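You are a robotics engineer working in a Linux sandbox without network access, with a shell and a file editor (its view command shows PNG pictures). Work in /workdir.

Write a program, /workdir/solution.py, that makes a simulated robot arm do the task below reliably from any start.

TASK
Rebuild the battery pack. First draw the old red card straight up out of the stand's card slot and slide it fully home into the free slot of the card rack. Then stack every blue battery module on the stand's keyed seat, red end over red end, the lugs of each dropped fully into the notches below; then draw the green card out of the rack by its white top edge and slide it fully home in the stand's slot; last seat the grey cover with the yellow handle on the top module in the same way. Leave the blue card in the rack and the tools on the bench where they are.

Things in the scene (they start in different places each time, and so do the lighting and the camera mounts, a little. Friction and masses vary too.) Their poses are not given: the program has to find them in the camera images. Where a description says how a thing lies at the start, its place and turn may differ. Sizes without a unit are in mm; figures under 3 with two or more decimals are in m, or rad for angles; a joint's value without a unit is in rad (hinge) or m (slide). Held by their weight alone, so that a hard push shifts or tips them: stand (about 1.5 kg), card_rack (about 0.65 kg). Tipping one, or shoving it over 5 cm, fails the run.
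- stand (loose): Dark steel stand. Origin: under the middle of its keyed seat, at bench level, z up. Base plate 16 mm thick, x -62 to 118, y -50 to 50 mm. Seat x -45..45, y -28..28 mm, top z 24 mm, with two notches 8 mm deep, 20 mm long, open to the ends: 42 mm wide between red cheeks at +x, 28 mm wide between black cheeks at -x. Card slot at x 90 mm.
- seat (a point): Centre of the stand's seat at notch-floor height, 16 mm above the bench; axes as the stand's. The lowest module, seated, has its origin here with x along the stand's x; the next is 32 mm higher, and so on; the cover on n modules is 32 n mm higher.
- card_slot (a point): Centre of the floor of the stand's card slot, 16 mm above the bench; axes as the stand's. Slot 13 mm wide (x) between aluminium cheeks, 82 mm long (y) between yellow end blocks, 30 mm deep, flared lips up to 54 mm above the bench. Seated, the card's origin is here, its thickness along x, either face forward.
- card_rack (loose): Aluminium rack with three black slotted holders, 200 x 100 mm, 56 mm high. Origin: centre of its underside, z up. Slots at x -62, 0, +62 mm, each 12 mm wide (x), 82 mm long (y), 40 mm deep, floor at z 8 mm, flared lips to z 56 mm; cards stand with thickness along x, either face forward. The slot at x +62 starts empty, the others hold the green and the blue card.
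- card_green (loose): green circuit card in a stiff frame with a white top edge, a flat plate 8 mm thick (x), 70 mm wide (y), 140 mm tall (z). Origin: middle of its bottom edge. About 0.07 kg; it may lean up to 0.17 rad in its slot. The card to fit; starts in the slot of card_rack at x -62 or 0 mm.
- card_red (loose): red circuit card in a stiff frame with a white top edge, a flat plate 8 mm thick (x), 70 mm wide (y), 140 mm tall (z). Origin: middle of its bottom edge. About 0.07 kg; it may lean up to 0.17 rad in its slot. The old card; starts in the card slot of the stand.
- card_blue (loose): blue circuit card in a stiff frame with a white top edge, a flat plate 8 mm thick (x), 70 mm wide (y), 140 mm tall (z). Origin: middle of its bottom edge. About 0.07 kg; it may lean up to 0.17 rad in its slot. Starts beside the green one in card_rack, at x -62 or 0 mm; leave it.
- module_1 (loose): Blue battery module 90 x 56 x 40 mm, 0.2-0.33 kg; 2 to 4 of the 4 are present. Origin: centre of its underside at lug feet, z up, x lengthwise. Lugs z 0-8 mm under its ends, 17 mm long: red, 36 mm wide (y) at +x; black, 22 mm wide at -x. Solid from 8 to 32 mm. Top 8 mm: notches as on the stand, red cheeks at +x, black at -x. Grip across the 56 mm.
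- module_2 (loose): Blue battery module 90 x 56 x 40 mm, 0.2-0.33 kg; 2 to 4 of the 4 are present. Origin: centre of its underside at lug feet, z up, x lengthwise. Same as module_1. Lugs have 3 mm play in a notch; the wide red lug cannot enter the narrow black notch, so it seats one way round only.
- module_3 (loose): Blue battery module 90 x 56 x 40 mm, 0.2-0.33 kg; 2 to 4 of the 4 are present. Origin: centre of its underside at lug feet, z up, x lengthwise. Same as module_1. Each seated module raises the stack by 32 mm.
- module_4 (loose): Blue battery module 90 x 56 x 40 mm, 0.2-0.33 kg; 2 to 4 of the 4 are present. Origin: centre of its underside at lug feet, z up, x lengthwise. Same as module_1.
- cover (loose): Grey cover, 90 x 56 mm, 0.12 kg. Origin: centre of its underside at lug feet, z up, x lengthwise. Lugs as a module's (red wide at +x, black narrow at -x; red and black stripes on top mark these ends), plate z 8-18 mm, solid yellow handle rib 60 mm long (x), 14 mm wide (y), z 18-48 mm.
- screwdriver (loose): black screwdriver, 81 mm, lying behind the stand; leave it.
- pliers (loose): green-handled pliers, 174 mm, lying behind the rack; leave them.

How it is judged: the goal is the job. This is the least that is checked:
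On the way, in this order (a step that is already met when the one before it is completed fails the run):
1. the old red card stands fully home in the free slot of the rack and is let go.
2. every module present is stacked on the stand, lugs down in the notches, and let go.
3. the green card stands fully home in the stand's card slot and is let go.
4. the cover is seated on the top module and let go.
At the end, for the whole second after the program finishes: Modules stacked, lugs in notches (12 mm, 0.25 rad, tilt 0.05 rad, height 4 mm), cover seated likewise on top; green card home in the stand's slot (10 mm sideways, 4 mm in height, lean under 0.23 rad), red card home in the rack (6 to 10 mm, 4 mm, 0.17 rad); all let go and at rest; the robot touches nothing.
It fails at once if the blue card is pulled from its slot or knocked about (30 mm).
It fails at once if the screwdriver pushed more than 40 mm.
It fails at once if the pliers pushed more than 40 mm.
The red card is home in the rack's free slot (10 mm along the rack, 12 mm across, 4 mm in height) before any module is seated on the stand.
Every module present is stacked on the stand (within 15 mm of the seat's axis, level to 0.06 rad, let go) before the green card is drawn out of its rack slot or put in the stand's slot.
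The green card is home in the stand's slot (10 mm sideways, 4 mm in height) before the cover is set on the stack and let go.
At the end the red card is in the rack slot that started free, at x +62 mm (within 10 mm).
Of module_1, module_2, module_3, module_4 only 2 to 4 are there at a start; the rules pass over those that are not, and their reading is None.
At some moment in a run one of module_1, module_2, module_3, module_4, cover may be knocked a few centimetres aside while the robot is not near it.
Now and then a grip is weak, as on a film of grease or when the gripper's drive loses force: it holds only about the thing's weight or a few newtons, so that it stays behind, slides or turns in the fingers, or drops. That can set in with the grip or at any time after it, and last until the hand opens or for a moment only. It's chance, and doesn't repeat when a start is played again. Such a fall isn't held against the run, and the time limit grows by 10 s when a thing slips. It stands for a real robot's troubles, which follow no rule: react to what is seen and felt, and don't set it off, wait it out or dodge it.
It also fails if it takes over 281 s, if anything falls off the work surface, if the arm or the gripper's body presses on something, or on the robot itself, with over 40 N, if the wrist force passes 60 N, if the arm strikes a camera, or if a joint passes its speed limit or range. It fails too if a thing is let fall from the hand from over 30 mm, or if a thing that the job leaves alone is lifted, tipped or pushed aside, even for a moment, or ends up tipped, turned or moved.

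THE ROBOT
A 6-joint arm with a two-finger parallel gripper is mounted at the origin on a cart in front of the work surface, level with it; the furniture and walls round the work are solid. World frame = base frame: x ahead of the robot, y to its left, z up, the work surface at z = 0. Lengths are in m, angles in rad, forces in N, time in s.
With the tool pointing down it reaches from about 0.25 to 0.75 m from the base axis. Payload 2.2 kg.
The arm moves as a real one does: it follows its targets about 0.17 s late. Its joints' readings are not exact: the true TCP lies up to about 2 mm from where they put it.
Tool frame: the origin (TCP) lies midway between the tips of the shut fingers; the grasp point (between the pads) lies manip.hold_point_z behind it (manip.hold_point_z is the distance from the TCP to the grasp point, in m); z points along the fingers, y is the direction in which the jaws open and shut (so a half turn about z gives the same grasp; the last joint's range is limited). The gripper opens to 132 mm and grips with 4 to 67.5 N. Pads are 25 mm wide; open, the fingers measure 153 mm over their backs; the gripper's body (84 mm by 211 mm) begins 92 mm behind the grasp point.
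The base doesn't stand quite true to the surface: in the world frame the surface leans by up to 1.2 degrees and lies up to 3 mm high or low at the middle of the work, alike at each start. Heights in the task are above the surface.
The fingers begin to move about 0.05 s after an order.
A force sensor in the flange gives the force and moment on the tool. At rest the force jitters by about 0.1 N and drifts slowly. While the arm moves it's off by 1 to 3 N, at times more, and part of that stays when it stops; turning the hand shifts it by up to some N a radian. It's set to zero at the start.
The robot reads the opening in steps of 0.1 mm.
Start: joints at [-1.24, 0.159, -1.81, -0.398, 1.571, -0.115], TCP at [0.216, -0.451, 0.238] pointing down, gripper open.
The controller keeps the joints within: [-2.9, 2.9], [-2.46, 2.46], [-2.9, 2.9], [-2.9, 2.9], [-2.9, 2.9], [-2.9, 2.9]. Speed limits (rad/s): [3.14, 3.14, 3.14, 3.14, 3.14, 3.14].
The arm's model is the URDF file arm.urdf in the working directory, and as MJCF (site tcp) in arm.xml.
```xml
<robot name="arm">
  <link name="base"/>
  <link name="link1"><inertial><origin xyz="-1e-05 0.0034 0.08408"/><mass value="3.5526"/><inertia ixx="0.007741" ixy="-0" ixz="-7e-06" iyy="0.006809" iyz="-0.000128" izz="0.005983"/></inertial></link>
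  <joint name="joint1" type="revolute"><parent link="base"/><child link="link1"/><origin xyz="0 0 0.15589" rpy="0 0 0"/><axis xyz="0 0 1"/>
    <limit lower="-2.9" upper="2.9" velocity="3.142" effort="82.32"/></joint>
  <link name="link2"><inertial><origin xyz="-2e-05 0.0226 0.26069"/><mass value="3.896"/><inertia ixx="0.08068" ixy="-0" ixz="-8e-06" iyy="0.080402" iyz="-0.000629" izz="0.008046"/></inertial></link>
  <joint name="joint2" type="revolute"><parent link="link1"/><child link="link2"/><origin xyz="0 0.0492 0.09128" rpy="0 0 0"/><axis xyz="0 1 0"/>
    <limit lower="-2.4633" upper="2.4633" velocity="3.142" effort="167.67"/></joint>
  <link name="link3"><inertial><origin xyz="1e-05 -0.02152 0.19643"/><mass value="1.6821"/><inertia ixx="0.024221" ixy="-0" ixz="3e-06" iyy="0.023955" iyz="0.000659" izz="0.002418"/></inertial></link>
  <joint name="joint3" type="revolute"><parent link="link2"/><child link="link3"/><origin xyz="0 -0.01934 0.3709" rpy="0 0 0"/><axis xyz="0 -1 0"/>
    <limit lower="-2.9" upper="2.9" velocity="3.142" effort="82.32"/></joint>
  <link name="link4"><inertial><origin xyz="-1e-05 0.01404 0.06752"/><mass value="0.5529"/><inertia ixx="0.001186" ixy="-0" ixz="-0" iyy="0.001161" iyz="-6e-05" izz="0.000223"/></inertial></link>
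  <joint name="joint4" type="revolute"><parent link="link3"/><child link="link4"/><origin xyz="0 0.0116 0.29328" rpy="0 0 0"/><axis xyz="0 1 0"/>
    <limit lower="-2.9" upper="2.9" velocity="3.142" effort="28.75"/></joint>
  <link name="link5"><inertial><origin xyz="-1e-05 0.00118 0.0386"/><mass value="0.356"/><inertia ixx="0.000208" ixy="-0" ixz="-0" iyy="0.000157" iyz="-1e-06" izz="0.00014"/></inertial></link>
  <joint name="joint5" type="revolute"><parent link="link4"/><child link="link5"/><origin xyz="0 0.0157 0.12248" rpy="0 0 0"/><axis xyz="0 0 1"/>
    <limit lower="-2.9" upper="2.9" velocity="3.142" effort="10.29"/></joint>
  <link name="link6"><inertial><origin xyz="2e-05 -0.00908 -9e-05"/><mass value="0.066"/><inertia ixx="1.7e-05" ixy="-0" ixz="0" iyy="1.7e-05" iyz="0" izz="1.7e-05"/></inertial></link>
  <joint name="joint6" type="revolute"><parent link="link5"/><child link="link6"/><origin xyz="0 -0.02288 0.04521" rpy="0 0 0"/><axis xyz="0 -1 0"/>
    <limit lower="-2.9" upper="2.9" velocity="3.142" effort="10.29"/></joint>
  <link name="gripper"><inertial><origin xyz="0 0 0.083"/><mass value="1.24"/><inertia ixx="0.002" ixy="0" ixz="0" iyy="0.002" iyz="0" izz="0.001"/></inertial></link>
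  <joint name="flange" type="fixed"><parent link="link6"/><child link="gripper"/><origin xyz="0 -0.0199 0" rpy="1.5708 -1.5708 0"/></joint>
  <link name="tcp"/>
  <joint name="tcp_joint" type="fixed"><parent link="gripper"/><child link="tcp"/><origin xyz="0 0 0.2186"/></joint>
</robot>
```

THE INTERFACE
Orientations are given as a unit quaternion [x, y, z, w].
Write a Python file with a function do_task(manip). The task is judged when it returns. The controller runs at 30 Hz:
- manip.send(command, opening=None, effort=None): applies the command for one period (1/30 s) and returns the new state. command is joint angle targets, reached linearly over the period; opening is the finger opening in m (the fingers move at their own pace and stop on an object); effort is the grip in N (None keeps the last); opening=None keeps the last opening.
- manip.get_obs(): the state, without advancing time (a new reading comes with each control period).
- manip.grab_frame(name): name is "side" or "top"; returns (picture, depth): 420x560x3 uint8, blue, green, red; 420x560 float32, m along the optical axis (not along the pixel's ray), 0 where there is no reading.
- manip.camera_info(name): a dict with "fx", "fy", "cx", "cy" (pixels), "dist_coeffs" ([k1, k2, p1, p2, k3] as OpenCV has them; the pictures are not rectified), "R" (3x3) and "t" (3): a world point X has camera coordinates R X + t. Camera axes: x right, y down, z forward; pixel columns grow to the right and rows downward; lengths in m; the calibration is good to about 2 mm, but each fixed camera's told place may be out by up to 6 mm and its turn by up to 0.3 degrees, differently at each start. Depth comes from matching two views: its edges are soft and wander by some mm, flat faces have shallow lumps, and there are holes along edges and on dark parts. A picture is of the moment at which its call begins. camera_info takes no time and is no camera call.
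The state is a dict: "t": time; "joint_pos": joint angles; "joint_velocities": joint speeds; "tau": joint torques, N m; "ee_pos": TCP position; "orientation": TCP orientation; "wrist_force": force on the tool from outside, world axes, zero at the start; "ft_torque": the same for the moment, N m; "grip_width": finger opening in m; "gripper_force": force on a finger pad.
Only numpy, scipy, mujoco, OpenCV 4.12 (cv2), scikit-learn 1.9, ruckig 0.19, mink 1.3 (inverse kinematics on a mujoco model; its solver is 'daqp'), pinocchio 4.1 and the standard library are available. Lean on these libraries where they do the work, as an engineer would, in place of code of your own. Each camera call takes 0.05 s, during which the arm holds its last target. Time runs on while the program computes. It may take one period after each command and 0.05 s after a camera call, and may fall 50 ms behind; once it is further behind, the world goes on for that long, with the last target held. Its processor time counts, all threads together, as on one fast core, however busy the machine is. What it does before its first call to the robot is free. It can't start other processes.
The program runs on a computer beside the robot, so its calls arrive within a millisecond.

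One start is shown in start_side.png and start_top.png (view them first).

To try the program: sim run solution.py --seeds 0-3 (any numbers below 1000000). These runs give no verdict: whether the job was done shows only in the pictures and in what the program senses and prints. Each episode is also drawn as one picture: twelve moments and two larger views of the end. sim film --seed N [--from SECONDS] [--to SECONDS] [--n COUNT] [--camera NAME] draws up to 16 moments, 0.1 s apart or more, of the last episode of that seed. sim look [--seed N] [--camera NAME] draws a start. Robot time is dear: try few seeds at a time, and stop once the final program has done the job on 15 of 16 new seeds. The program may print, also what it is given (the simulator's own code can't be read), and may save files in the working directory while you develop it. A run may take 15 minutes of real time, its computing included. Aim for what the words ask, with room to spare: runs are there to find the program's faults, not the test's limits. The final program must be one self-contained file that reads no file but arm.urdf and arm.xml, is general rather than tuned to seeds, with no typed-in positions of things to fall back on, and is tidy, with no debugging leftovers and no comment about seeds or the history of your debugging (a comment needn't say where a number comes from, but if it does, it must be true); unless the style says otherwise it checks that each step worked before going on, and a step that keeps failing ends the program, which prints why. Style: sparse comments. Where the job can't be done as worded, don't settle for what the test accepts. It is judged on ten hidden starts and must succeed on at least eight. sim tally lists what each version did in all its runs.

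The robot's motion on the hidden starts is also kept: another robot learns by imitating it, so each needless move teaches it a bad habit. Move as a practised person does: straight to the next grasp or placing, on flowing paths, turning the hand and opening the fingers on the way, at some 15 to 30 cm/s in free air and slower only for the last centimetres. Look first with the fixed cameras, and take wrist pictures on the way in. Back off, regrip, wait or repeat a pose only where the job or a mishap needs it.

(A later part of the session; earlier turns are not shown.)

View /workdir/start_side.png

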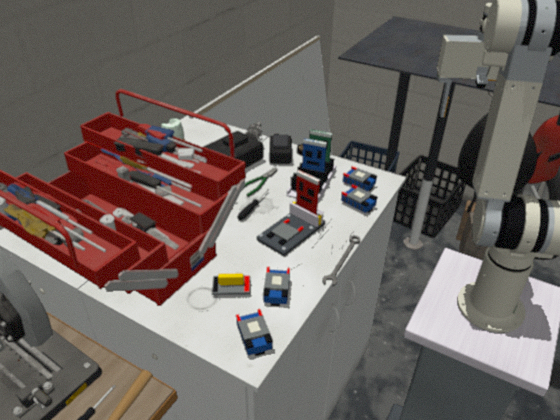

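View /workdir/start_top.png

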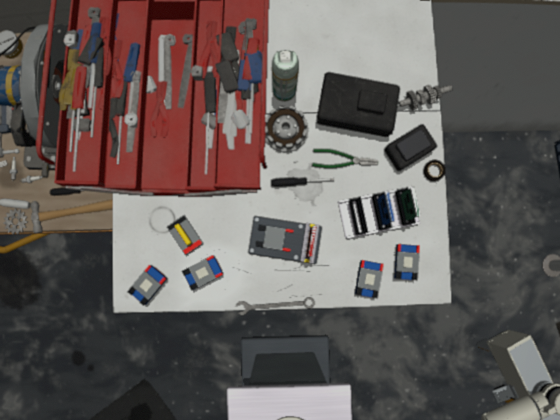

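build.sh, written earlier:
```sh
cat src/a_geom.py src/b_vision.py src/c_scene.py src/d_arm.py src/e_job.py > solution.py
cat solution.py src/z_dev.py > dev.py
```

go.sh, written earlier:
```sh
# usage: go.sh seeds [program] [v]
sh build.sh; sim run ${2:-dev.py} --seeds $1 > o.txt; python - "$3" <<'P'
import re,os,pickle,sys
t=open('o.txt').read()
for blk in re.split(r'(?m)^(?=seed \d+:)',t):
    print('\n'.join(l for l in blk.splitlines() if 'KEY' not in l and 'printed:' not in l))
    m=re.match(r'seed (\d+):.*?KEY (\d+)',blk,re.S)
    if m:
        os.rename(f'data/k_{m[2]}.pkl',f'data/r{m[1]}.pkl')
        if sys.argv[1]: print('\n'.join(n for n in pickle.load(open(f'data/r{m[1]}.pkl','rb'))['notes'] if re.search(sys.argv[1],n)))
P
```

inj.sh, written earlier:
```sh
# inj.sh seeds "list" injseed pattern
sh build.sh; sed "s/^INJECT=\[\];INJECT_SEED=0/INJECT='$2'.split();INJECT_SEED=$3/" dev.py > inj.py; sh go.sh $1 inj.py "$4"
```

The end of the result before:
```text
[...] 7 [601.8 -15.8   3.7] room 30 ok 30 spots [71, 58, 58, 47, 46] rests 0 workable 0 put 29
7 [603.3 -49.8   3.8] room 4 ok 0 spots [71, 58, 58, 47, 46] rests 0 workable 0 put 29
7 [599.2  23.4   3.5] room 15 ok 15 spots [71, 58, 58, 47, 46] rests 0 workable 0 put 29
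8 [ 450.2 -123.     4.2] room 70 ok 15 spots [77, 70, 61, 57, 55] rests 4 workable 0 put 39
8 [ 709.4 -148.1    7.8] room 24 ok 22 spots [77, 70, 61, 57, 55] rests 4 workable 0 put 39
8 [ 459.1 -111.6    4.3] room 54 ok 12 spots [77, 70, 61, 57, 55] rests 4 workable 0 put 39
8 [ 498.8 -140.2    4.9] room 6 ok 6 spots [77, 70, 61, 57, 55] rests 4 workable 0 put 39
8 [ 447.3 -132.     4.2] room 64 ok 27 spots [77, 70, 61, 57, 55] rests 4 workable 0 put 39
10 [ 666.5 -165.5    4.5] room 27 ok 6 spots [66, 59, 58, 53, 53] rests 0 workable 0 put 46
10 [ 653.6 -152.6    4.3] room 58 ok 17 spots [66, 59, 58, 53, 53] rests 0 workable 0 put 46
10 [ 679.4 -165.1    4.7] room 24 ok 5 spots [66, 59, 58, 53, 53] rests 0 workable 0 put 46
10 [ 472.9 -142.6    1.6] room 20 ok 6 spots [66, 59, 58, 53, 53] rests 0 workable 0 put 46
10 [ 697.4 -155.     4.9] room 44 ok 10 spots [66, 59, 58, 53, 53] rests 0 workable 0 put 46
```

```bash
cd /workdir && ls && cat build.sh go.sh inj.sh && cat src/e_job.py
```

```bash
cd /workdir && cat src/a_geom.py src/b_vision.py
```

```bash
cd /workdir && cat src/c_scene.py
```

```bash
cd /workdir && cat src/d_arm.py src/z_dev.py t13.py t14.py ed.py
```

```text
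a.png
arm.urdf
arm.xml
b.png
build.sh
data
dev.py
ed.py
go.sh
inj.py
inj.sh
lg.py
o.txt
pics
probe.py
probe2.py
probe3.py
rack.png
rack.txt
red.png
red.txt
rp.py
side.png
solution.py
src
stand.png
stand.txt
start_side.png
start_top.png
t1.py
t10.py
t11.py
t12.py
t13.py
t14.py
t2.py
t3.py
t4.py
t5.py
t6.py
t7.py
t8.py
t9.py
tmpv.py
top.png
v.py
v2.py
cat src/a_geom.py src/b_vision.py src/c_scene.py src/d_arm.py src/e_job.py > solution.py
cat solution.py src/z_dev.py > dev.py
# usage: go.sh seeds [program] [v]
sh build.sh; sim run ${2:-dev.py} --seeds $1 > o.txt; python - "$3" <<'P'
import re,os,pickle,sys
t=open('o.txt').read()
for blk in re.split(r'(?m)^(?=seed \d+:)',t):
    print('\n'.join(l for l in blk.splitlines() if 'KEY' not in l and 'printed:' not in l))
    m=re.match(r'seed (\d+):.*?KEY (\d+)',blk,re.S)
    if m:
        os.rename(f'data/k_{m[2]}.pkl',f'data/r{m[1]}.pkl')
        if sys.argv[1]: print('\n'.join(n for n in pickle.load(open(f'data/r{m[1]}.pkl','rb'))['notes'] if re.search(sys.argv[1],n)))
P
# inj.sh seeds "list" injseed pattern
sh build.sh; sed "s/^INJECT=\[\];INJECT_SEED=0/INJECT='$2'.split();INJECT_SEED=$3/" dev.py > inj.py; sh go.sh $1 inj.py "$4"


# ---------------------------------------------------------------- grasps and paths

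CLEARANCE = 25 * MM
STEEPEST = np.radians(66)
BODY_SKIN = np.vstack([Model([(-26, 26, -106, 106, -218, -103.5, IVORY)]).skin(), WRIST.skin(15 * MM)])
SKINS = {model: model.skin(30 * MM) for model in LINKS.values()}
SKINS.update({model: model.skin() for model in (MODULE, COVER, *CARDS.values())})


@cache
def hand_skin(opening_mm):
    return np.vstack([BODY_SKIN, Model(fingers(opening_mm * MM)).skin(8 * MM)])


def moved(place, step):
    return place + np.r_[step, 0, 0, 0]


def up(place, height):
    return moved(place, (0, 0, height))


class Grasp:
    """The hand's pose in a thing's frame: jaws along an axis, swung about it, the TCP depth past a point."""

    def __init__(self, axis, width, point, depth, angle, flipped, cost):
        jaws = turn(z=-np.pi / 2) if axis == "x" else np.eye(4)
        self.T = (pose(np.array(point) * MM) @ jaws @ turn(y=np.radians(angle)) @ turn(z=np.pi * flipped)
                  @ FLIP @ shift(z=depth * MM))
        self.width, self.cost = width, cost


@cache
def grasps(model):
    holds = []
    for angle in range(-165, 181, 15):
        sin, cos = np.sin(np.radians(angle)), np.cos(np.radians(angle))
        if model is MODULE:
            holds += [("y", 56, (x, 0, 22), depth, angle, cost) for x, depth, cost in
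                      ((0, 10, 0), (0, 0, 1), (0, -8, 2), (-14, 8, 2), (14, 8, 2))]
            holds += [("x", 90, (0, 0, 20), depth, angle, cost) for depth, cost in ((6, 4), (-4, 5))]
        elif model is COVER:
            if abs(angle) <= 75:
                holds += [(axis, width, (0, 0, 22 + 12 * abs(sin)), 0, angle, cost)
                          for axis, width, cost in (("y", 14, 0), ("x", 60, 3))]
            holds += [(axis, width, (0, 0, 13), depth, angle, 4)
                      for axis, width in (("y", 56), ("x", 90)) for depth in (8, 2)]
        else:
            if abs(angle) <= 60:
                holds.append(("x", 8, (0, 0, 105), -12, angle, 0))
            if 30 <= abs(angle) <= 135:
                holds += [("y", 70, (np.sign(sin) * (12 * abs(cos) + x), 0, z), 0, angle, cost) for x, z, cost in
                          ((-8, 105, 2), (-8, 75, 3), (-2.7, 105, 3), (-2.7, 75, 4), (-2.7, 127, 5), (-2.7, 45, 6),
                           (-2.7, 15, 7))]
    return [Grasp(*hold[:5], flipped, hold[5]) for hold in holds for flipped in (0, 1)]


def lean(T):
    """How far the hand is from pointing down."""
    return np.arccos(np.clip(-T[..., 2, 2], -1, 1))


def upper_hull(z):
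    """Indices of the corners of a string drawn taut over evenly spaced heights."""
    hull = [0]
    while hull[-1] < len(z) - 1:
        i = hull[-1]
        slopes = (z[i + 1:] - z[i]) / np.arange(1, len(z) - i)
        hull.append(len(z) - 1 - int(np.argmax(slopes[::-1])))
    return hull


class Move:
    """One pick and place: to the thing's goal turned by way, or else to a rest on the bench."""

    def __init__(self, thing, grasp, opening, way, rest):
        self.thing, self.grasp, self.opening, self.way, self.rest = thing, grasp, opening, way, rest
        self.in_hand, self.slipped = inv(grasp.T), False


# ---------------------------------------------------------------- the job

class Job:
    def __init__(self, manip):
        self.arm = Arm(manip)
        self.scene = Scene(self.arm.look("top", "side"), self.arm.tick)
        self.move = self.regrip = None
        self.unchecked, self.pictures = [], []

    # What is done and what comes next

    @staticmethod
    def seated(thing, seat):
        T = inv(seat) @ thing.T
        return (np.abs(T[:3, 3]) < (6 * MM, 6 * MM, 3 * MM)).all() and tilt(T) < 0.06 and abs(yaw_of(T)) < 0.15

    def home(self, card):
        T = self.scene.in_slot(card, card.T)
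        return T is not None and np.linalg.norm((T - self.goal(card))[:3, 3]) < 0.02

    def stack(self):
        """The seated modules from the bottom up, and the seat on top of them."""
        stand = self.scene.stand.T
        free = [m for m in self.scene.modules if not (self.move and m is self.move.thing)]
        modules, seat = [], stand @ shift(z=SEAT)
        while top := next((m for m in free if self.seated(m, seat)), None):
            modules.append(top)
            T = inv(stand) @ top.T
            seat = stand @ shift(*T[:2, 3], SEAT + PITCH * len(modules)) @ turn(z=yaw_of(T))
        return modules, seat

    def goal(self, thing):
        scene = self.scene
        if thing is scene.red:
            return scene.rack.T @ RACK_SLOTS[2]
        return scene.stand.T @ STAND_SLOT if thing is scene.green else self.stack()[1]

    def on_stand(self):
        """The modules and cover that lie on the stand unseated, the highest first."""
        scene, (stacked, seat) = self.scene, self.stack()
        blocks = [t for t in [*scene.modules, scene.cover] if t not in stacked
                  and np.linalg.norm(t.middle[:2] - seat[:2, 3]) < 0.07]
        return sorted(blocks, key=lambda t: -t.middle[2])

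    def due(self):
        """The things of which one is to be moved next."""
        scene = self.scene
        if not self.home(scene.red):
            return [scene.red]
        stacked, seat = self.stack()
        if loose := [m for m in scene.modules if m not in stacked]:
            return self.on_stand()[:1] or sorted(loose, key=lambda m: np.linalg.norm(m.middle[:2] - self.arm.place[:2]))
        if not self.home(scene.green):
            return [scene.green]
        return [] if self.seated(scene.cover, seat) else [scene.cover]

    # Planning

    def fits(self, heights, T, opening):
        """Whether the hand, and the arm behind it, has room at T and on the way in."""
        self.arm.tick()
        points = apply(T, hand_skin(opening))
        if self.scene.headroom(heights, np.vstack([points, points - 0.02 * T[:3, 2]])) < 0.5 * MM:
            return False
        q = self.arm.posture(place_of(T))
        return q is not None and all(self.scene.headroom(heights, apply(L, SKINS[model])) > 0.02
                                     for model, L in self.arm.links(q)[2:])

    def rests(self, thing):
        """Poses on the bench, with their costs, from which a thing that lies badly is easier to place."""
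        scene = self.scene
        heights = scene.height_map(10 * MM, thing)
        if thing.is_card:
            faces = [(face, 0) for face in FACES_UP[3:5]]
        else:
            faces = [(FACES_UP[0], 0), (FACES_UP[5], 40)] + [(face, 20) for face in FACES_UP[1:5]]
            if thing.model is COVER:
                faces[1:] = [((inv(scene.bench) @ thing.T)[:3, :3], 30)] if tilt(thing.T) > 0.4 else []
        for (spot, room), (face, cost), yaw in product(scene.open_spots(thing), faces, np.arange(12) * np.pi / 6):
            S = turn(z=yaw) @ pose(R=face)
            corners = apply(S, thing.model.corners).reshape(-1, 3)
            low, high = corners.min(0), corners.max(0)
            T = scene.bench @ shift(*(apply(inv(scene.bench), spot) - (low + high) / 2)[:2], -low[2]) @ S
            points = apply(T, SKINS[thing.model])
            if scene.headroom(heights, points) > -2 * MM and scene.inland[scene.cells(points)].min() > 0.03:
                yield T, cost + 4 * np.linalg.norm(spot - thing.middle) - 30 * room + 3 * abs(T[:2, 2] @ unit(spot[:2]))

    def workable(self, thing, heights, T):
        """Whether the thing, resting at T, offers a grasp by which it can be held upright."""
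        fair = [g for g in grasps(thing.model) if max(lean(g.T), lean(T @ g.T)) < 0.9 and abs((T @ g.T)[2, 1]) < 0.1]
        return not fair or any(self.fits(heights, T @ g.T, g.width + 16) for g in fair)

    def plan(self, thing, direct, margin):
        """The easiest move that has room both where the thing is and where it goes."""
        heights = self.scene.height_map(margin, thing)
        if direct:
            ways = [np.eye(4), turn(z=np.pi)][:1 + thing.is_card]
            goals = [(self.goal(thing) @ way, 0) for way in ways]
        elif not (goals := list(self.rests(thing))):
            return None
        poses, costs = map(np.array, zip(*goals))
        start, options = self.scene.squared(thing), []
        for grasp in grasps(thing.model):
            pick, puts = start @ grasp.T, poses @ grasp.T
            if lean(pick) > STEEPEST or abs(pick[2, 1]) > 0.75 or direct and thing.is_card and grasp.T[2, 3] < 0.07:
                continue
            yaw, put_yaws = hand_yaw(pick), hand_yaw(puts)
            cost = (costs + grasp.cost + 8 * thing.missed.count(grasp)
                    + 0.3 * (abs(yaw - self.arm.place[3]) + 1.3 * np.abs(put_yaws - yaw) + 0.3 * np.abs(put_yaws))
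                    + 3 * (lean(pick) + lean(pick) ** 2 + lean(puts) + lean(puts) ** 2))
            usable = (lean(puts) < STEEPEST) & (np.abs(puts[:, 2, 1]) < 0.1)
            options += [(cost[i], grasp, i) for i in np.flatnonzero(usable)]
        slack = 2 * round(np.linalg.norm((thing.T - start)[:3] @ (0, 0, 0.14, 1)) / MM)

        @cache
        def opening(grasp):
            widths = [grasp.width + slack + gap for gap in (24, 16, 9)]
            return next((w for w in widths if self.fits(heights, start @ grasp.T, w)), None)

        @cache
        def worthwhile(i):
            return direct or self.workable(thing, heights, poses[i])

        for _, grasp, i in sorted(options, key=lambda option: option[0]):
            if opening(grasp) and worthwhile(i) and self.fits(heights, poses[i] @ grasp.T, grasp.width + 12):
                return Move(thing, grasp, opening(grasp), *((ways[i], None) if direct else (None, poses[i])))
        return None

    def choose(self, due):
        for margin, direct, thing in product((3 * MM, 0), (True, False), due):
            ready = thing.is_card or tilt(thing.T) < 0.4 and all(t is thing for t in self.on_stand())
            if (ready or not direct) and (move := self.plan(thing, direct, margin)):
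                return move
        raise Failure(f"there is no room to grasp the {due[0].name}")

    def route(self, goal, skin, lift, *without):
        """Legs to the goal or to above it: up by at least lift, then taut over all that is in the way."""
        heights = self.scene.height_map(10 * MM, *without)
        places = np.linspace(self.arm.place, goal, 25)
        points = np.array([apply(hand_pose(place), skin) for place in places])
        places[:, 2] += CLEARANCE - self.scene.headroom(heights, points)
        places[0, 2] = max(places[0, 2], self.arm.place[2] + lift)
        places[-1, 2] = max(places[-1, 2], goal[2])
        return [(places[i], TRAVEL) for i in upper_hull(places[:, 2])]

    # Looking

    def calibrate(self):
        if self.pictures:
            views, self.pictures = self.pictures, []
            self.scene.calibrate(views)
            x = self.scene.calibration.x
            note("cal", x[:12] * 1e3, np.degrees(x[12:14]) * 10, x[12:] @ (.45, 0, 1) * 1e3)

    def verify(self, things, views):
        """Check the things that are in sight; those not in their places are marked as lost."""
        for thing in [t for t in things if t not in self.scene.lost]:
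            there, well = self.scene.verify(thing, views)
            if (well or there is False) and thing in self.unchecked:
                self.unchecked.remove(thing)
            if there is False:
                self.scene.lost.append(thing)

    def exposed(self):
        """All things but the held one and the modules that others cover."""
        stacked, seat = self.stack()
        covered = stacked if self.seated(self.scene.cover, seat) or self.on_stand() else stacked[:-1]
        return [t for t in self.scene.things if t not in covered and not (self.move and t is self.move.thing)]

    def glance(self, views):
        """Find again any loose module or cover that has been knocked aside; true if there was one."""
        scene, stacked = self.scene, self.stack()[0]
        knocked = []
        for thing in [t for t in (*scene.modules, scene.cover) if t not in stacked + self.unchecked]:
            patches = scene.patches(thing, views[:1]) or scene.patches(thing, views[1:])
            if patches and likeness(patches, thing.T) < 0.8:
                knocked.append(thing)
        self.verify(knocked, views)
        for thing in [t for t in knocked if t in scene.lost]:
            scene.refind(thing, views, False)
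        return bool(knocked)

    def stand_back(self, distance, rise):
        """Draw the hand towards the base, out of the cameras' way."""
        arm = self.arm
        bearing = np.arctan2(arm.place[1], arm.place[0])
        radius = max(0.29, np.linalg.norm(arm.place[:2]) - distance)
        goal = np.r_[radius * np.cos(bearing), radius * np.sin(bearing), max(arm.place[2] + rise, 0.16),
                     np.clip(arm.place[3], bearing - 2.2, bearing + 2.2), 0, 0]
        arm.start(self.route(goal, hand_skin(round(arm.opening / MM)), 0.04))
        arm.run()

    def recover(self):
        """Find the lost things, first from where the hand is, then with the hand out of the way."""
        scene, arm = self.scene, self.arm
        self.pictures = []
        arm.run()
        if not any(thing.upset for thing in scene.lost):
            views = arm.look("top", "side")
            for thing in list(scene.lost):
                scene.refind(thing, views, False)
        for _ in range(2):
            if not scene.lost:
                return
            self.stand_back(0.24, 0)
            views, checked = arm.look("top", "side"), set()
            # A falling thing may have disturbed others, and laid bare some that were covered.
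            while things := [t for t in scene.lost + self.exposed() if t not in checked]:
                checked.add(things[0])
                self.verify(things[:1], views)
                if things[0] in scene.lost:
                    scene.refind(things[0], views, True)
        if scene.lost:
            raise Failure(f"the {scene.lost[0].name} cannot be found")

    # Moving things

    def fetch(self, move):
        """Bring the open hand round the thing; false if the scene turns out to have changed."""
        arm, scene, thing = self.arm, self.scene, move.thing

        def target():
            return place_of(scene.squared(thing) @ move.grasp.T)

        goal = target()
        inward = hand_pose(goal)[:3, 2]
        skin = np.vstack([hand_skin(move.opening), hand_skin(round(arm.width / MM))[len(BODY_SKIN):]])
        legs = self.route(moved(goal, -0.04 * inward), skin, 0)
        descent = [(moved(goal, -0.04 * inward), 0.2)]
        descent += [(moved(goal, -0.008 * inward), 0.05), (goal, 0.012)] if thing.upset else [(goal, 0.13)]
        arm.start(legs + descent)
        arm.open_above(legs[0][0][2] - CLEARANCE + 5 * MM, move.opening * MM)
        if views := self.pictures:
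            before = thing.T
            changed = self.glance(views) and thing.T is not before
            self.calibrate()
            if changed or scene.lost:
                arm.queue.clear()
                return False
        arm.run(leave=len(sample(legs[-1][0], descent)) + 7)
        views = arm.look("top", "side")
        self.verify([thing], views)
        if scene.lost or np.linalg.norm((target() - goal)[:3]) > 0.012:
            arm.queue.clear()
            return False
        if len(scene.calibration.hand_sightings[0]) < 6:
            scene.calibrate(views)
        arm.bend(target() - goal, 4)
        self.verify(self.unchecked, views)
        if scene.lost or thing not in self.due():
            arm.queue.clear()
            return False
        if thing.upset:
            arm.run(leave=len(sample(descent[0][0], descent[1:])) - 12)
            self.touch(np.median(arm.forces, 0))
        arm.run()
        return True

    def grip(self, move):
        arm, thing = self.arm, move.thing
        thing.tries += 1
        self.pictures = arm.look("top")
        arm.opening, arm.effort, arm.guarded = 0.0, GRIP_FORCE * (1.6 if thing.upset else 1), False
        self.pictures += arm.look("side")
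        for _ in range(45):
            width = arm.width
            arm.step()
            if width - arm.width < 0.3 * MM and (arm.obs["gripper_force"] > 2 or width < 2 * MM):
                break
        note("grip", thing.name, arm.width * 1e3, arm.obs["gripper_force"], arm.wrench()[:3] - arm.forces[0][:3])
        if abs(arm.width / MM - move.grasp.width) > 3:
            closed, arm.opening = arm.width, move.opening * MM
            arm.wait(0.3)
            arm.guard()
            thing.upset = True
            thing.missed.append(move.grasp)
            self.scene.lost.append(thing)
            raise Mishap(f"the fingers closed to {closed / MM:.0f} mm on the {thing.name}")
        self.move = move
        arm.halt()
        arm.hold()
        arm.guard()

    def as_gripped(self, move):
        """The thing's pose in the hand: the jaws centre and square it, the rest is as it lay."""
        T = inv(self.arm.gripped_at) @ self.scene.squared(move.thing) @ move.grasp.T
        note("hold", T[:3, 3] * 1e3, rotvec(T[:3, :3]) * 100)
        return shift(T[0, 3], 0, T[2, 3]) @ turn(y=np.arctan2(T[0, 2], T[2, 2])) @ inv(move.grasp.T)

    def check_hold(self, move, view):
        """See whether the thing has slid or turned in the fingers; the hand's shadow allows no finer look."""
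        thing, T = move.thing, view.hand @ move.in_hand
        patches = self.scene.patches(thing, [view], T)
        if not patches:
            return
        across, jaws, along = move.in_hand[:3, :3]
        pivot = apply(inv(move.in_hand), (0, 0, -0.012))
        free = [np.r_[across * 2 * MM, 0, 0, 0], np.r_[along * 8 * MM, 0, 0, 0], swing(thing.model, pivot, jaws * 0.15)]
        expected = likeness(patches, T)
        starts = [np.eye(4)]
        if expected < 0.65:
            starts += [shift(z=0.012)] + [shift(z=-0.008) @ turn(y=a) @ shift(z=0.012) for a in (-0.6, -0.25, 0.25, 0.6)]
        results = [self.scene.measure(thing, [view], free, view.hand @ S @ move.in_hand) for S in starts]
        seen, quality = max(filter(None, results), key=lambda r: r[1])
        d = inv(T) @ seen
        note("inhand", d[:3, 3] * 1e3, rotvec(d[:3, :3]) * 100, expected, quality)
        corners = thing.model.corners.reshape(-1, 3)
        slid = apply(seen, corners) - apply(T, corners)
        gross = np.linalg.norm(slid, axis=1).max() > 7 * MM if thing.is_card else slid[:, 2].min() < -9 * MM
        if gross and quality > max(expected + 0.08, thing.least_likeness):
            move.in_hand, move.slipped = inv(view.hand) @ seen, True

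    def target(self, move):
        goal = self.goal(move.thing) @ move.way if move.rest is None else move.rest
        return place_of(goal @ inv(move.in_hand))

    def descent(self, move, goal):
        """Legs down to a little past the goal, slow where a contact may come."""
        if move.thing.is_card and move.rest is None:
            mouth = self.mouth(move)
            legs = [(mouth + 13 * MM, 0.15), (mouth - 2 * MM, 0.035), (8 * MM, 0.08), (2 * MM, 0.025)]
        else:
            legs = [(15 * MM, 0.15), (2 * MM, 0.025)]
        past = 2.5 * MM
        if move.slipped or move.thing.upset:
            legs, past = [(legs[0][0] + 10 * MM, 0.1), (2 * MM, 0.025)], 7 * MM
        return [(moved(goal, self.scene.bench[:3, 2] * h), speed) for h, speed in legs + [(-past, 0.012)]]

    def mouth(self, move):
        return 40 * MM if move.thing is self.scene.red else 30 * MM

    def carry(self, move):
        """Take the held thing to its place and let go; true if it was felt to be home."""
        arm, thing = self.arm, move.thing
        fresh = not arm.lifted
        if fresh:
            move.in_hand = self.as_gripped(move)
        goal = self.target(move)
        skin = np.vstack([hand_skin(move.grasp.width), apply(move.in_hand, SKINS[thing.model])])
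        legs = self.route(up(goal, 0.04), skin, 0.04, thing)
        descent = self.descent(move, goal)
        arm.start([(up(arm.place, 0.03 if thing.is_card else 0.005), 0.15)] + legs + descent)
        views = self.pictures
        self.calibrate()
        for other in list(self.unchecked) if views else ():
            if self.scene.verify(other, views[:1])[1]:
                self.unchecked.remove(other)
        if fresh:
            move.in_hand = self.as_gripped(move)
        arm.bend(self.target(move) - goal, 10)
        goal = self.target(move)
        arm.run(leave=len(sample(legs[-1][0], descent)) + 6)
        views = arm.look("top", "side") if thing.is_card else arm.look("side")
        self.check_hold(move, views[-1])
        if thing.is_card:
            self.scene.calibrate(views)
        if move.slipped:
            goal = self.target(move)
            skin = np.vstack([hand_skin(move.grasp.width), apply(move.in_hand, SKINS[thing.model])])
            legs, descent = self.route(up(goal, 0.04), skin, 0, thing), self.descent(move, goal)
            arm.start(legs + descent)
        else:
            arm.bend(self.target(move) - goal, 4)
        arm.run(leave=len(sample(legs[-1][0], descent)) - 6)
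        return self.seat(move)

    def touch(self, tare):
        """Run on until the hand meets something; gives the wrench then, or None at the path's end."""
        arm = self.arm
        arm.guarded = False
        try:
            while arm.moving:
                arm.step()
                if arm.wrench()[2] - tare[2] > 3.5:
                    wrench = arm.wrench(2) - tare
                    arm.halt((0, 0, 1 * MM))
                    return wrench
        except Dropped:
            arm.halt()
            raise
        return None

    def nudges(self, move, torque):
        """Sideways offsets to try in the goal's axes, in mm, the side that the torque suggests first."""
        side = -np.sign(torque[1])
        if move.thing.is_card:
            return [(side * x, y) for x, y in ((2, 0), (-2, 0), (4.5, 0), (-4.5, 0), (0, 5), (0, -5))]
        return [] if move.slipped or self.arm.weak else [(3 * side, 0), (-3 * side, 0), (0, 3), (0, -3)]

    def seat(self, move):
        """Lower the held thing until it is felt to be home; if it catches on the way, feel for the opening."""
        arm, thing, goal = self.arm, move.thing, self.target(move)
        axes = self.goal(thing)[:3, :3]
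        tare, nudges = np.median(arm.forces, 0), None
        while True:
            wrench = self.touch(tare)
            high = arm.hand[2, 3] - goal[2]
            note("touch", thing.name, high * 1e3, *([] if wrench is None else [wrench[:3] @ axes, wrench[3:] @ axes * 100]), (arm.hand[:3, 3] - goal[:3]) @ axes * 1e3)
            if wrench is None or move.rest is not None:
                return False
            if high < (self.mouth(move) - 10 * MM if thing.is_card else 3.5 * MM):
                return high < 3.5 * MM and not (move.slipped or arm.weak)
            if nudges is None:
                nudges = self.nudges(move, wrench[3:] @ axes)
            if not nudges and not thing.is_card:
                return False
            arm.start([(up(arm.place, 4 * MM), 0.05)])
            arm.run()
            if not nudges:
                thing.tries += 3
                move.slipped = True
                arm.guard()
                raise Mishap(f"the {thing.name} will not go into its slot")
            aim = moved(goal, axes[:, :2] @ nudges.pop(0) * MM)
            above = moved(aim, axes[:, 2] * (high + 5 * MM))
            arm.start([(above, 0.015)] + [leg for leg in self.descent(move, aim) if leg[0][2] < above[2]])
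            arm.wait(0.3)

    def release(self, move, home):
        arm, scene, thing = self.arm, self.scene, move.thing
        T = arm.hand @ move.in_hand
        if home and not thing.is_card:
            seat = self.goal(thing)
            T = seat @ shift(*(inv(seat) @ T)[:2, 3]) @ turn(z=yaw_of(inv(seat) @ T))
        thing.T, thing.upset, self.move = T, not home, None
        width, arm.held_width = arm.width, None
        arm.opening = width + 12 * MM
        self.pictures = arm.look("top", "side")
        for _ in range(20):
            if arm.width > width + 6 * MM:
                break
            arm.step()
        arm.guard()
        if home:
            self.unchecked += [t for t in (thing, scene.rack if thing is scene.red else scene.stand)
                               if t not in self.unchecked]
        else:
            scene.lost.append(thing)

    def drop(self, weak):
        """Note that the held thing has left the hand."""
        arm, move, self.move = self.arm, self.move, None
        thing, self.pictures = move.thing, []
        if weak:
            arm.guarded = False
            arm.start([(place_of(arm.gripped_at), 0.05)])
            arm.run()
            self.regrip = move
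        else:
            thing.upset = np.linalg.norm((arm.hand - arm.gripped_at)[:3, 3]) > 0.06
            if thing.upset:
                thing.T = arm.hand @ move.in_hand
            self.scene.lost.append(thing)
        arm.guard()

    def finish(self):
        """Withdraw the hand and look the finished pack over."""
        self.stand_back(0.08, 0.08)
        self.verify(self.exposed(), self.arm.look("top", "side"))
        return not self.scene.lost and not self.due()

    def advance(self):
        """Take the next step; false once the job is done."""
        if self.move:
            self.release(self.move, self.carry(self.move))
        elif self.regrip:
            move, self.regrip = self.regrip, None
            self.grip(move)
        elif self.scene.lost:
            self.recover()
        elif due := self.due():
            move = self.choose(due)
            note("plan", move.thing.name, move.grasp.width, move.grasp.cost, move.opening, place_of(move.thing.T @ move.grasp.T) * 1e3, move.rest is not None)
            if self.fetch(move):
                self.grip(move)
        else:
            return not self.finish()
        return True

    def run(self):
        mishaps = 0
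        for _ in range(100):
            if stubborn := [t.name for t in self.scene.things if t.tries > 8]:
                raise Failure(f"the {stubborn[0]} could not be placed after many tries")
            try:
                if not self.advance():
                    return
            except Mishap as mishap:
                print(f"{self.arm.obs['t']:.1f} s: {mishap}")
                mishaps += 1
                if mishaps > 15:
                    raise Failure("too many mishaps") from mishap
                if isinstance(mishap, (Dropped, WeakGrip)):
                    self.drop(isinstance(mishap, WeakGrip))
        raise Failure("the job makes no headway")


def do_task(manip):
    try:
        Job(manip).run()
        print("The pack is rebuilt.")
    except Failure as reason:
        print("Stopped:", reason)
```

```text
"""Rebuild the battery pack.

Things are found by fitting box models to the pictures of the two fixed cameras. The cameras
are calibrated on the hand as it works, and every placing ends on a felt contact.
"""
import os
import time
from collections import deque
from functools import cache, cached_property
from itertools import product

import cv2
import mujoco
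import numpy as np
from scipy.optimize import least_squares
from scipy.spatial.transform import Rotation

cv2.setNumThreads(1)

MM = 1e-3
DT = 1 / 30


class Failure(Exception):
    """A step that cannot be done."""


# ---------------------------------------------------------------- poses

def rot(vector):
    return cv2.Rodrigues(np.asarray(vector, float))[0]


def rotvec(R):
    return Rotation.from_matrix(R).as_rotvec()


def pose(p=(0, 0, 0), R=None):
    T = np.eye(4)
    T[:3, 3] = p
    if R is not None:
        T[:3, :3] = R
    return T


def shift(x=0.0, y=0.0, z=0.0):
    return pose((x, y, z))


def turn(x=0.0, y=0.0, z=0.0):
    return pose(R=rot((x, y, z)))


def inv(T):
    return pose(-T[:3, :3].T @ T[:3, 3], T[:3, :3].T)


def apply(T, points):
    return np.asarray(points) @ T[:3, :3].T + T[:3, 3]


def yaw_of(T):
    return np.arctan2(T[1, 0], T[0, 0])


def tilt(T):
    return np.arccos(np.clip(T[2, 2], -1, 1))


def wrap(angle):
    return (angle + np.pi) % (2 * np.pi) - np.pi


def unit(v):
    return v / np.linalg.norm(v)


# ---------------------------------------------------------------- box models

BLUE, RED, GREEN, YELLOW = (140, 75, 35), (35, 35, 175), (70, 115, 45), (35, 175, 200)
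BLACK, STEEL, GREY, LIGHT = (30, 30, 30), (80, 74, 70), (118, 113, 108), (185, 180, 178)
WHITE, CREAM, IVORY, AMBER = (215, 215, 215), (185, 205, 205), (175, 190, 190), (20, 110, 160)
TEAL = (75, 65, 30)
CORNERS = np.array(list(product((0, 1), repeat=3)), bool)


class Model:
    """Boxes given as (x0, x1, y0, y1, z0, z1, colour) in mm."""

    def __init__(self, boxes, centre=(0, 0, 0)):
        self.boxes = boxes
        spans = np.array([b[:6] for b in boxes], float).reshape(-1, 3, 2) * MM
        self.lo, self.hi = spans.min(2), spans.max(2)
        palette = sorted({b[6] for b in boxes})
        self.palette = np.array(palette, np.float32)
        self.paint = [palette.index(b[6]) for b in boxes]
        self.corners = np.where(CORNERS, self.hi[:, None], self.lo[:, None])
        self.centre = np.array(centre) * MM
        self.bounds = np.array([self.lo.min(0), self.hi.max(0)])

    def surface(self, spacing):
        """Points spread over the outer faces, with their normals and colours."""
        rows = []
        for (lo, hi, paint), axis, side in product(zip(self.lo, self.hi, self.paint), range(3), (-1, 1)):
            counts = np.rint((hi - lo) / spacing).clip(1).astype(int)
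            ticks = [a + (b - a) * (np.arange(n) + 0.5) / n for a, b, n in zip(lo, hi, counts)]
            ticks[axis] = [hi[axis] if side > 0 else lo[axis]]
            if np.delete(hi - lo, axis).min() > 5 * MM:
                rows += [np.r_[p, side * np.eye(3)[axis], self.palette[paint]] for p in product(*ticks)]
        rows = np.array(rows)
        probe = (rows[:, :3] + 0.1 * MM * rows[:, 3:6])[:, None]
        return np.hsplit(rows[~((probe > self.lo) & (probe < self.hi)).all(2).any(1)], 3)

    def skin(self, spacing=12 * MM):
        """Points on the faces, edges and corners of the boxes."""
        points = []
        for lo, hi in zip(self.lo, self.hi):
            axes = [np.linspace(a, b, int(np.ceil((b - a) / spacing)) + 1) for a, b in zip(lo, hi)]
            grid = np.stack(np.meshgrid(*axes), -1).reshape(-1, 3)
            points.append(grid[((grid == lo) | (grid == hi)).any(1)])
        return np.vstack(points)


def pair(x0, x1, y0, y1, z0, z1, colour):
    return [(x0, x1, y0, y1, z0, z1, colour), (x0, x1, -y1, -y0, z0, z1, colour)]


def notches(z):
    return ([(-25, 25, -28, 28, z, z + 8, GREY)] + pair(25, 45, 21, 28, z, z + 8, RED)
            + pair(-45, -25, 14, 28, z, z + 8, BLACK))


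def card_model(colour):
    return Model([(-4, 4, -35, 35, 0, 127, colour), (-4.4, 4.4, -35.4, 35.4, 127, 140, WHITE),
                  (-4.2, 4.2, -19, 19, 60, 71, BLACK), (-4.2, 4.2, -30, 30, 2, 9, AMBER)]
                 + pair(-4.2, 4.2, 11, 25, 85, 107, BLACK), (0, 0, 110))


def cheeks(x, inner, outer, y, z0, z1, colour):
    return [(x + s * inner, x + s * outer, -y, y, z0, z1, colour) for s in (-1, 1)]


def holder(x):
    return (cheeks(x, 6, 11.5, 46, 8, 48, BLACK) + cheeks(x, 7, 12.5, 46, 48, 51, BLACK)
            + cheeks(x, 10, 15.5, 46, 51, 54, BLACK) + pair(x - 6, x + 6, 41, 46, 8, 46, BLACK))


def fingers(opening):
    y = opening / MM / 2
    return pair(-12, 12, y + 2.5, y + 10.5, -104, 0, GREY) + pair(-12, 12, y, y + 2.5, -59, 0, AMBER)


def hand_model(opening):
    y = opening / MM / 2
    return Model([(-25.5, 25.5, -105.5, 105.5, -218, -121.5, IVORY), (-24, 24, -99.5, 99.5, -218.2, -218, LIGHT)]
                 + pair(-18, 18, y + 4, y + 36, -121.5, -104, STEEL) + fingers(opening), (0, 0, -180))


LUGS = [(28, 45, -18, 18, 0, 8, RED), (-45, -28, -11, 11, 0, 8, BLACK)]
MODULE = Model([(-45, 45, -28, 28, 8, 32, BLUE), (-13, 13, -11, 11, 40, 40.4, CREAM)]
               + notches(32) + LUGS, (0, 0, 36))
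COVER = Model([(-45, 45, -28, 28, 8, 18, GREY), (-30, 30, -7, 7, 18, 48, YELLOW),
               (31, 43, -26, 26, 18, 18.5, RED), (-43, -31, -26, 26, 18, 18.5, BLACK)] + LUGS, (0, 0, 24))
STAND = Model([(-62, 118, -50, 50, 0, 16, STEEL)] + notches(16) + pair(84, 96, 41, 48, 16, 51, YELLOW)
              + pair(-56.5, -47.5, 35.5, 44.5, 16, 20, WHITE) + pair(57.5, 66.5, 35.5, 44.5, 16, 20, WHITE)
              + cheeks(90, 6.5, 13.5, 48.5, 16, 46, LIGHT) + cheeks(90, 7.5, 14, 48.5, 46, 50, LIGHT)
              + cheeks(90, 10.5, 16, 48.5, 50, 52, LIGHT), (10, 0, 18))
RACK = Model([(-100, 100, -50, 50, 0, 8, LIGHT)] + pair(-100, 100, 44, 50, 8, 16, LIGHT)
             + holder(-62) + holder(0) + holder(62), (0, 0, 40))
FILLED_RACK = Model(RACK.boxes + [(x - 4, x + 4, -35, 35, z0, z1, colour) for x in (-62, 0)
                                  for z0, z1, colour in ((8, 136, TEAL), (136, 148, WHITE))], (0, 0, 40))
CARDS = {"red": card_model(RED), "green": card_model(GREEN), "blue": card_model(BLUE)}
WRIST = Model([(-30, 30, -30, 30, -305, -218, IVORY), (-62, -25, -20, 20, -150, -95, BLACK)])
LINKS = {"link1": Model([(-65, 65, -65, 120, -156, 160, IVORY)]),
         "link2": Model([(-55, 55, -25, 75, -60, 420, IVORY)]),
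         "link3": Model([(-45, 45, -65, 25, -60, 320, IVORY)]),
         "link4": Model([(-32, 32, -20, 50, -35, 150, IVORY)])}

SEAT, PITCH = 16 * MM, 32 * MM
STAND_SLOT = shift(90 * MM, 0, 16 * MM)
RACK_SLOTS = [shift(x * MM, 0, 8 * MM) for x in (-62, 0, 62)]


# ---------------------------------------------------------------- cameras and model fitting

SUBPIXELS = np.array([(-0.375, -0.125), (0.125, -0.375), (0.375, 0.125), (-0.125, 0.375)])


class Camera:
    def __init__(self, info):
        self.K = np.array([[info["fx"], 0, info["cx"]], [0, info["fy"], info["cy"]], [0, 0, 1]])
        self.dist = np.asarray(info["dist_coeffs"], float)
        self.told = inv(pose(info["t"], info["R"]))
        self.T = self.told.copy()
        self.size, self.ground = (560, 420), None
        u, v = np.meshgrid(np.arange(0, 561, 20.0), np.arange(0, 421, 20.0))
        nodes = cv2.undistortPoints(np.dstack([u, v]).reshape(-1, 1, 2), self.K, self.dist)
        pinhole = (np.dstack([u, v]) - self.K[:2, 2]) / np.diag(self.K)[:2]
        bend = (nodes.reshape(*u.shape, 2) - pinhole).astype(np.float32)
        u, v = np.meshgrid(np.arange(560, dtype=np.float32), np.arange(420, dtype=np.float32))
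        self.rays = ((np.dstack([u, v]) - self.K[:2, 2]) / np.diag(self.K)[:2]
                     + cv2.remap(bend, u / 20, v / 20, cv2.INTER_LINEAR)).astype(np.float32)

    def pixels(self, points):
        c = apply(inv(self.T), points)
        n = np.clip(c[..., :2] / np.maximum(c[..., 2:], 0.05), -0.9, 0.9)
        r2 = (n ** 2).sum(-1, keepdims=True)
        return n * (1 + r2 * (self.dist[0] + r2 * self.dist[1])) * np.diag(self.K)[:2] + self.K[:2, 2]

    def ray(self, point):
        c = apply(inv(self.T), point)
        return c / c[2]

    def sideways(self, point, pixels):
        """The move across the line of sight that shifts a point's image by so many pixels."""
        return self.T[:3, :2] @ pixels * apply(inv(self.T), point)[2] / self.K[0, 0]

    def cloud(self, depth):
        return apply(self.T, np.dstack([self.rays * depth[..., None], depth]))

    def find_bench(self, depth):
        """Fit the bench's plane; ground keeps it in the camera's frame, with the depth's own bias."""
        points = self.cloud(depth)[::3, ::3][depth[::3, ::3] > 0]
        reach = np.linalg.norm(points[:, :2], axis=1)
        points = points[(points[:, 0] > 0.25) & (reach < 0.8) & (np.abs(points[:, 2]) < 0.035)]
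        A, z = np.c_[points[:, :2], np.ones(len(points))], points[:, 2]
        plane = np.array([0, 0, np.median(z)])
        for limit in (12, 8, 6, 5, 5):
            near = np.abs(A @ plane - z) < limit * MM
            plane = np.linalg.lstsq(A[near], z[near], rcond=None)[0]
        self.ground = (unit(np.r_[-plane[:2], 1]) @ self.T[:3, :3], apply(inv(self.T), points[near].mean(0)))
        return plane

    def heights(self, depth):
        normal, point = self.ground
        return (depth * (self.rays @ normal[:2] + normal[2]) - point @ normal).astype(np.float32)

    def silhouette(self, bodies):
        return self.cast(np.s_[0:self.size[1], 0:self.size[0]], bodies, fine=False)[0][0] > 0

    def window(self, points, margin):
        uv = self.pixels(points).reshape(-1, 2)
        lo = np.clip(np.floor(uv.min(0)) - margin, 0, self.size).astype(int)
        hi = np.clip(np.ceil(uv.max(0)) + margin + 1, 0, self.size).astype(int)
        return np.s_[lo[1]:hi[1], lo[0]:hi[0]]

    def cast(self, window, bodies, fine=True):
        """Face label (0 for none) and depth of the bodies at each sample of the window's pixels."""
        offsets = (SUBPIXELS / self.K[0, 0] if fine else np.zeros((1, 2))).astype(np.float32)
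        u, v = (self.rays[window][None, ..., k] + offsets[:, k, None, None] for k in (0, 1))
        label = np.zeros(u.shape, np.int16)
        depth = np.full(u.shape, 9, np.float32)
        start = window[1].start, window[0].start
        for model, T in bodies:
            uv = self.pixels(apply(T, model.corners)) - start
            first = np.maximum(uv.min(1) - 1, 0).astype(int)
            last = np.clip(uv.max(1) + 3, 0, u.shape[:0:-1]).astype(int)
            shown = np.flatnonzero((last > first).all(1))
            if not len(shown):
                continue
            eye = (inv(T) @ self.T).astype(np.float32)
            slope = [1 / (eye[k, 0] * u + eye[k, 1] * v + eye[k, 2] + np.float32(1e-9)) for k in range(3)]
            lo, hi = (model.lo - eye[:3, 3]).astype(np.float32), (model.hi - eye[:3, 3]).astype(np.float32)
            for i in shown:
                w = np.s_[:, first[i, 1]:last[i, 1], first[i, 0]:last[i, 0]]
                a = [lo[i, k] * slope[k][w] for k in range(3)]
                b = [hi[i, k] * slope[k][w] for k in range(3)]
                x, y, z = map(np.minimum, a, b)
                near = np.maximum(np.maximum(x, y), z)
                far = np.minimum.reduce([*map(np.maximum, a, b), depth[w]])
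                hit = near < far
                np.copyto(depth[w], near, where=hit)
                np.copyto(label[w], 1 + 3 * model.paint[i] + np.where(near == z, 2, near == y), where=hit,
                          casting="unsafe")
        return label, depth


def blur(image, sigma):
    return cv2.GaussianBlur(image, (0, 0), sigma, borderType=cv2.BORDER_REPLICATE)


def grow(mask, pixels):
    kernel = cv2.getStructuringElement(cv2.MORPH_ELLIPSE, (2 * pixels + 1,) * 2)
    return cv2.dilate(mask.astype(np.uint8), kernel) > 0


def gradients(image):
    return (cv2.Sobel(image, cv2.CV_32F, 1, 0, scale=0.125, borderType=cv2.BORDER_REPLICATE),
            cv2.Sobel(image, cv2.CV_32F, 0, 1, scale=0.125, borderType=cv2.BORDER_REPLICATE))


def edge_field(image):
    """Edge direction as a doubled angle, with a strength that levels off."""
    gx, gy = gradients(image)
    xx, yy, xy = (gx * gx).sum(2), (gy * gy).sum(2), (gx * gy).sum(2)
    return np.dstack([xx - yy, 2 * xy]) / (xx + yy + 100)[..., None]


def vivid(colours):
    """Colours with their brightness played down, so that shadows count for less than hue."""
    colours = np.asarray(colours, np.float32)
    return colours - 0.65 * colours.mean(-1, keepdims=True)


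def face_colours(model, T):
    shade = 0.6 + 0.4 * np.abs(T[2, :3])
    faces = (model.palette[:, None] * shade[:, None]).reshape(-1, 3)
    return np.vstack([np.zeros(3), faces]).astype(np.float32)


class Patch:
    """The part of one picture round a model, less what other bodies hide."""

    def __init__(self, camera, picture, model, T, others, margin):
        self.camera, self.model = camera, model
        self.window = camera.window(apply(T, model.corners), margin + 7)
        self.image = picture[self.window].astype(np.float32)
        self.seen = 0.0
        if min(self.image.shape[:2]) < 2 * margin + 12:
            return
        label, depth = camera.cast(self.window, [(model, T)], fine=False)
        front = camera.cast(self.window, others, fine=False)[1][0]
        body = label[0] > 0
        around = cv2.erode(depth[0], np.ones((13, 13), np.uint8))
        self.clear = ~grow(front < np.where(body, depth[0], np.where(around < 9, around, 0)) - 2 * MM, 2)
        self.body = body
        self.plain = face_colours(model, T)[label[0]]
        self.seen = (body & self.clear).sum() / max(body.sum(), 1)

    def offset(self, reach):
        """Shift in pixels, up to reach, that lays the model's edges best on the picture's."""
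        drawn = np.where(self.body[..., None], self.plain, np.float32(255))
        wanted = edge_field(blur(drawn, 0.8)) * self.clear[..., None]
        found = cv2.copyMakeBorder(edge_field(self.image), *[reach] * 4, cv2.BORDER_CONSTANT)
        score = cv2.matchTemplate(found, wanted.astype(np.float32), cv2.TM_CCORR)
        return np.array(cv2.minMaxLoc(score)[3]) - reach

    def equations(self, T, soft):
        """Normal equations for a twist of the model about its centre, in its own axes."""
        camera, model = self.camera, self.model
        label, depth = camera.cast(self.window, [(model, T)])
        cover = (label > 0).mean(0, dtype=np.float32)
        outside = (~grow(cover > 0, 2 if soft else 1)).astype(np.float32)
        ground = blur(self.image * outside[..., None], 1.6) / (blur(outside, 1.6)[..., None] + 1e-6)
        faces = np.flatnonzero(np.bincount(label.ravel())[1:]) + 1
        sigma = np.hypot(0.7, soft)
        image = blur(self.image, soft) if soft else self.image
        used = grow(cover > 0, 2) & self.clear
        if used.sum() < 30 or not len(faces):
            return np.zeros((6, 6)), np.zeros(6)
        shares = np.dstack([(label == f).mean(0, dtype=np.float32) for f in faces])
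        shares = blur(shares, sigma).reshape(*cover.shape, -1)
        rest = blur(ground * (1 - cover)[..., None], sigma)
        A, plain = shares[used], face_colours(model, T)[faces]
        colours = np.linalg.solve(A.T @ A + 0.05 * np.eye(len(faces)), A.T @ (image - rest)[used] + 0.05 * plain)
        drawn = shares @ np.clip(colours, 0, 255).astype(np.float32)
        # A local gain, taken from the flat parts, accounts for shadows across the faces.
        gx, gy = gradients(rest + drawn)
        flat = used * shares.sum(2) ** 4 / (1 + (gx * gx + gy * gy).sum(2) / 100)
        lit, even = (blur(flat * (drawn * c).sum(2), 1.5 + soft) + 1000 for c in (image - rest, drawn))
        drawn = rest + drawn * (lit / even)[..., None]
        gx, gy = (g[used] for g in gradients(drawn))
        error = (image - drawn)[used]
        nearest = depth.min(0)
        nearest = np.minimum(nearest, cv2.erode(nearest, np.ones((5, 5), np.uint8)) + 5 * MM)[used, None]
        ray = np.c_[camera.rays[self.window][used], np.ones(len(nearest))]
        eye = inv(T) @ camera.T
        lever = apply(eye, ray * nearest) - model.centre
        rows = []
        for k in (0, 1):
            along = (np.eye(3)[k] - ray[:, k:k + 1] * (0, 0, 1)) @ eye[:3, :3].T * camera.K[0, 0] / nearest
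            rows.append(np.c_[along, np.cross(lever, along)])
        xx, yy, xy = (gx * gx).sum(1), (gy * gy).sum(1), (gx * gy).sum(1)
        noise = 60 + 0.12 * (xx + yy)
        weight = 1 / (noise + (error ** 2).sum(1) / (4 if soft else 1.5))
        ju, jv = rows
        mixed = ju.T @ (jv * (weight * xy)[:, None])
        H = ju.T @ (ju * (weight * xx)[:, None]) + jv.T @ (jv * (weight * yy)[:, None]) + mixed + mixed.T
        g = -ju.T @ (weight * (gx * error).sum(1)) - jv.T @ (weight * (gy * error).sum(1))
        return H / 10, g / 10

    def likeness(self, T):
        """Correlation between the model's own colours and the picture."""
        label = self.camera.cast(self.window, [(self.model, T)])[0]
        inside = (label > 0).all(0) & self.clear
        if inside.sum() < 20:
            return 0.0
        drawn = blur(face_colours(self.model, T)[label].mean(0), 0.6)
        a, b = vivid(drawn[inside]), vivid(self.image[inside])
        a, b = a - a.mean(), b - b.mean()
        return float((a * b).sum() / np.sqrt((a * a).sum() * (b * b).sum() + 1e-6))


def likeness(patches, T):
    return np.average([p.likeness(T) for p in patches], weights=[(p.body & p.clear).sum() for p in patches])


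def twisted(T, model, twist):
    return T @ pose(model.centre + twist[:3], rot(twist[3:])) @ pose(-model.centre)


def fit(patches, T, freedom, tick=lambda: None, schedule=(1.5, 1.5, 0.8, 0, 0, 0)):
    """Best pose near T and the covariance of the rows of freedom, each a twist as large as its doubt."""
    model, basis = patches[0].model, np.asarray(freedom, float).T
    x = np.zeros(basis.shape[1])
    for soft in schedule:
        H, g = np.eye(len(x)), -x
        for patch in patches:
            Hp, gp = patch.equations(twisted(T, model, basis @ x), soft)
            H, g = H + basis.T @ Hp @ basis, g + basis.T @ gp
            tick()
        x = x + np.linalg.solve(H, g)
    return twisted(T, model, basis @ x), np.linalg.inv(H)
```

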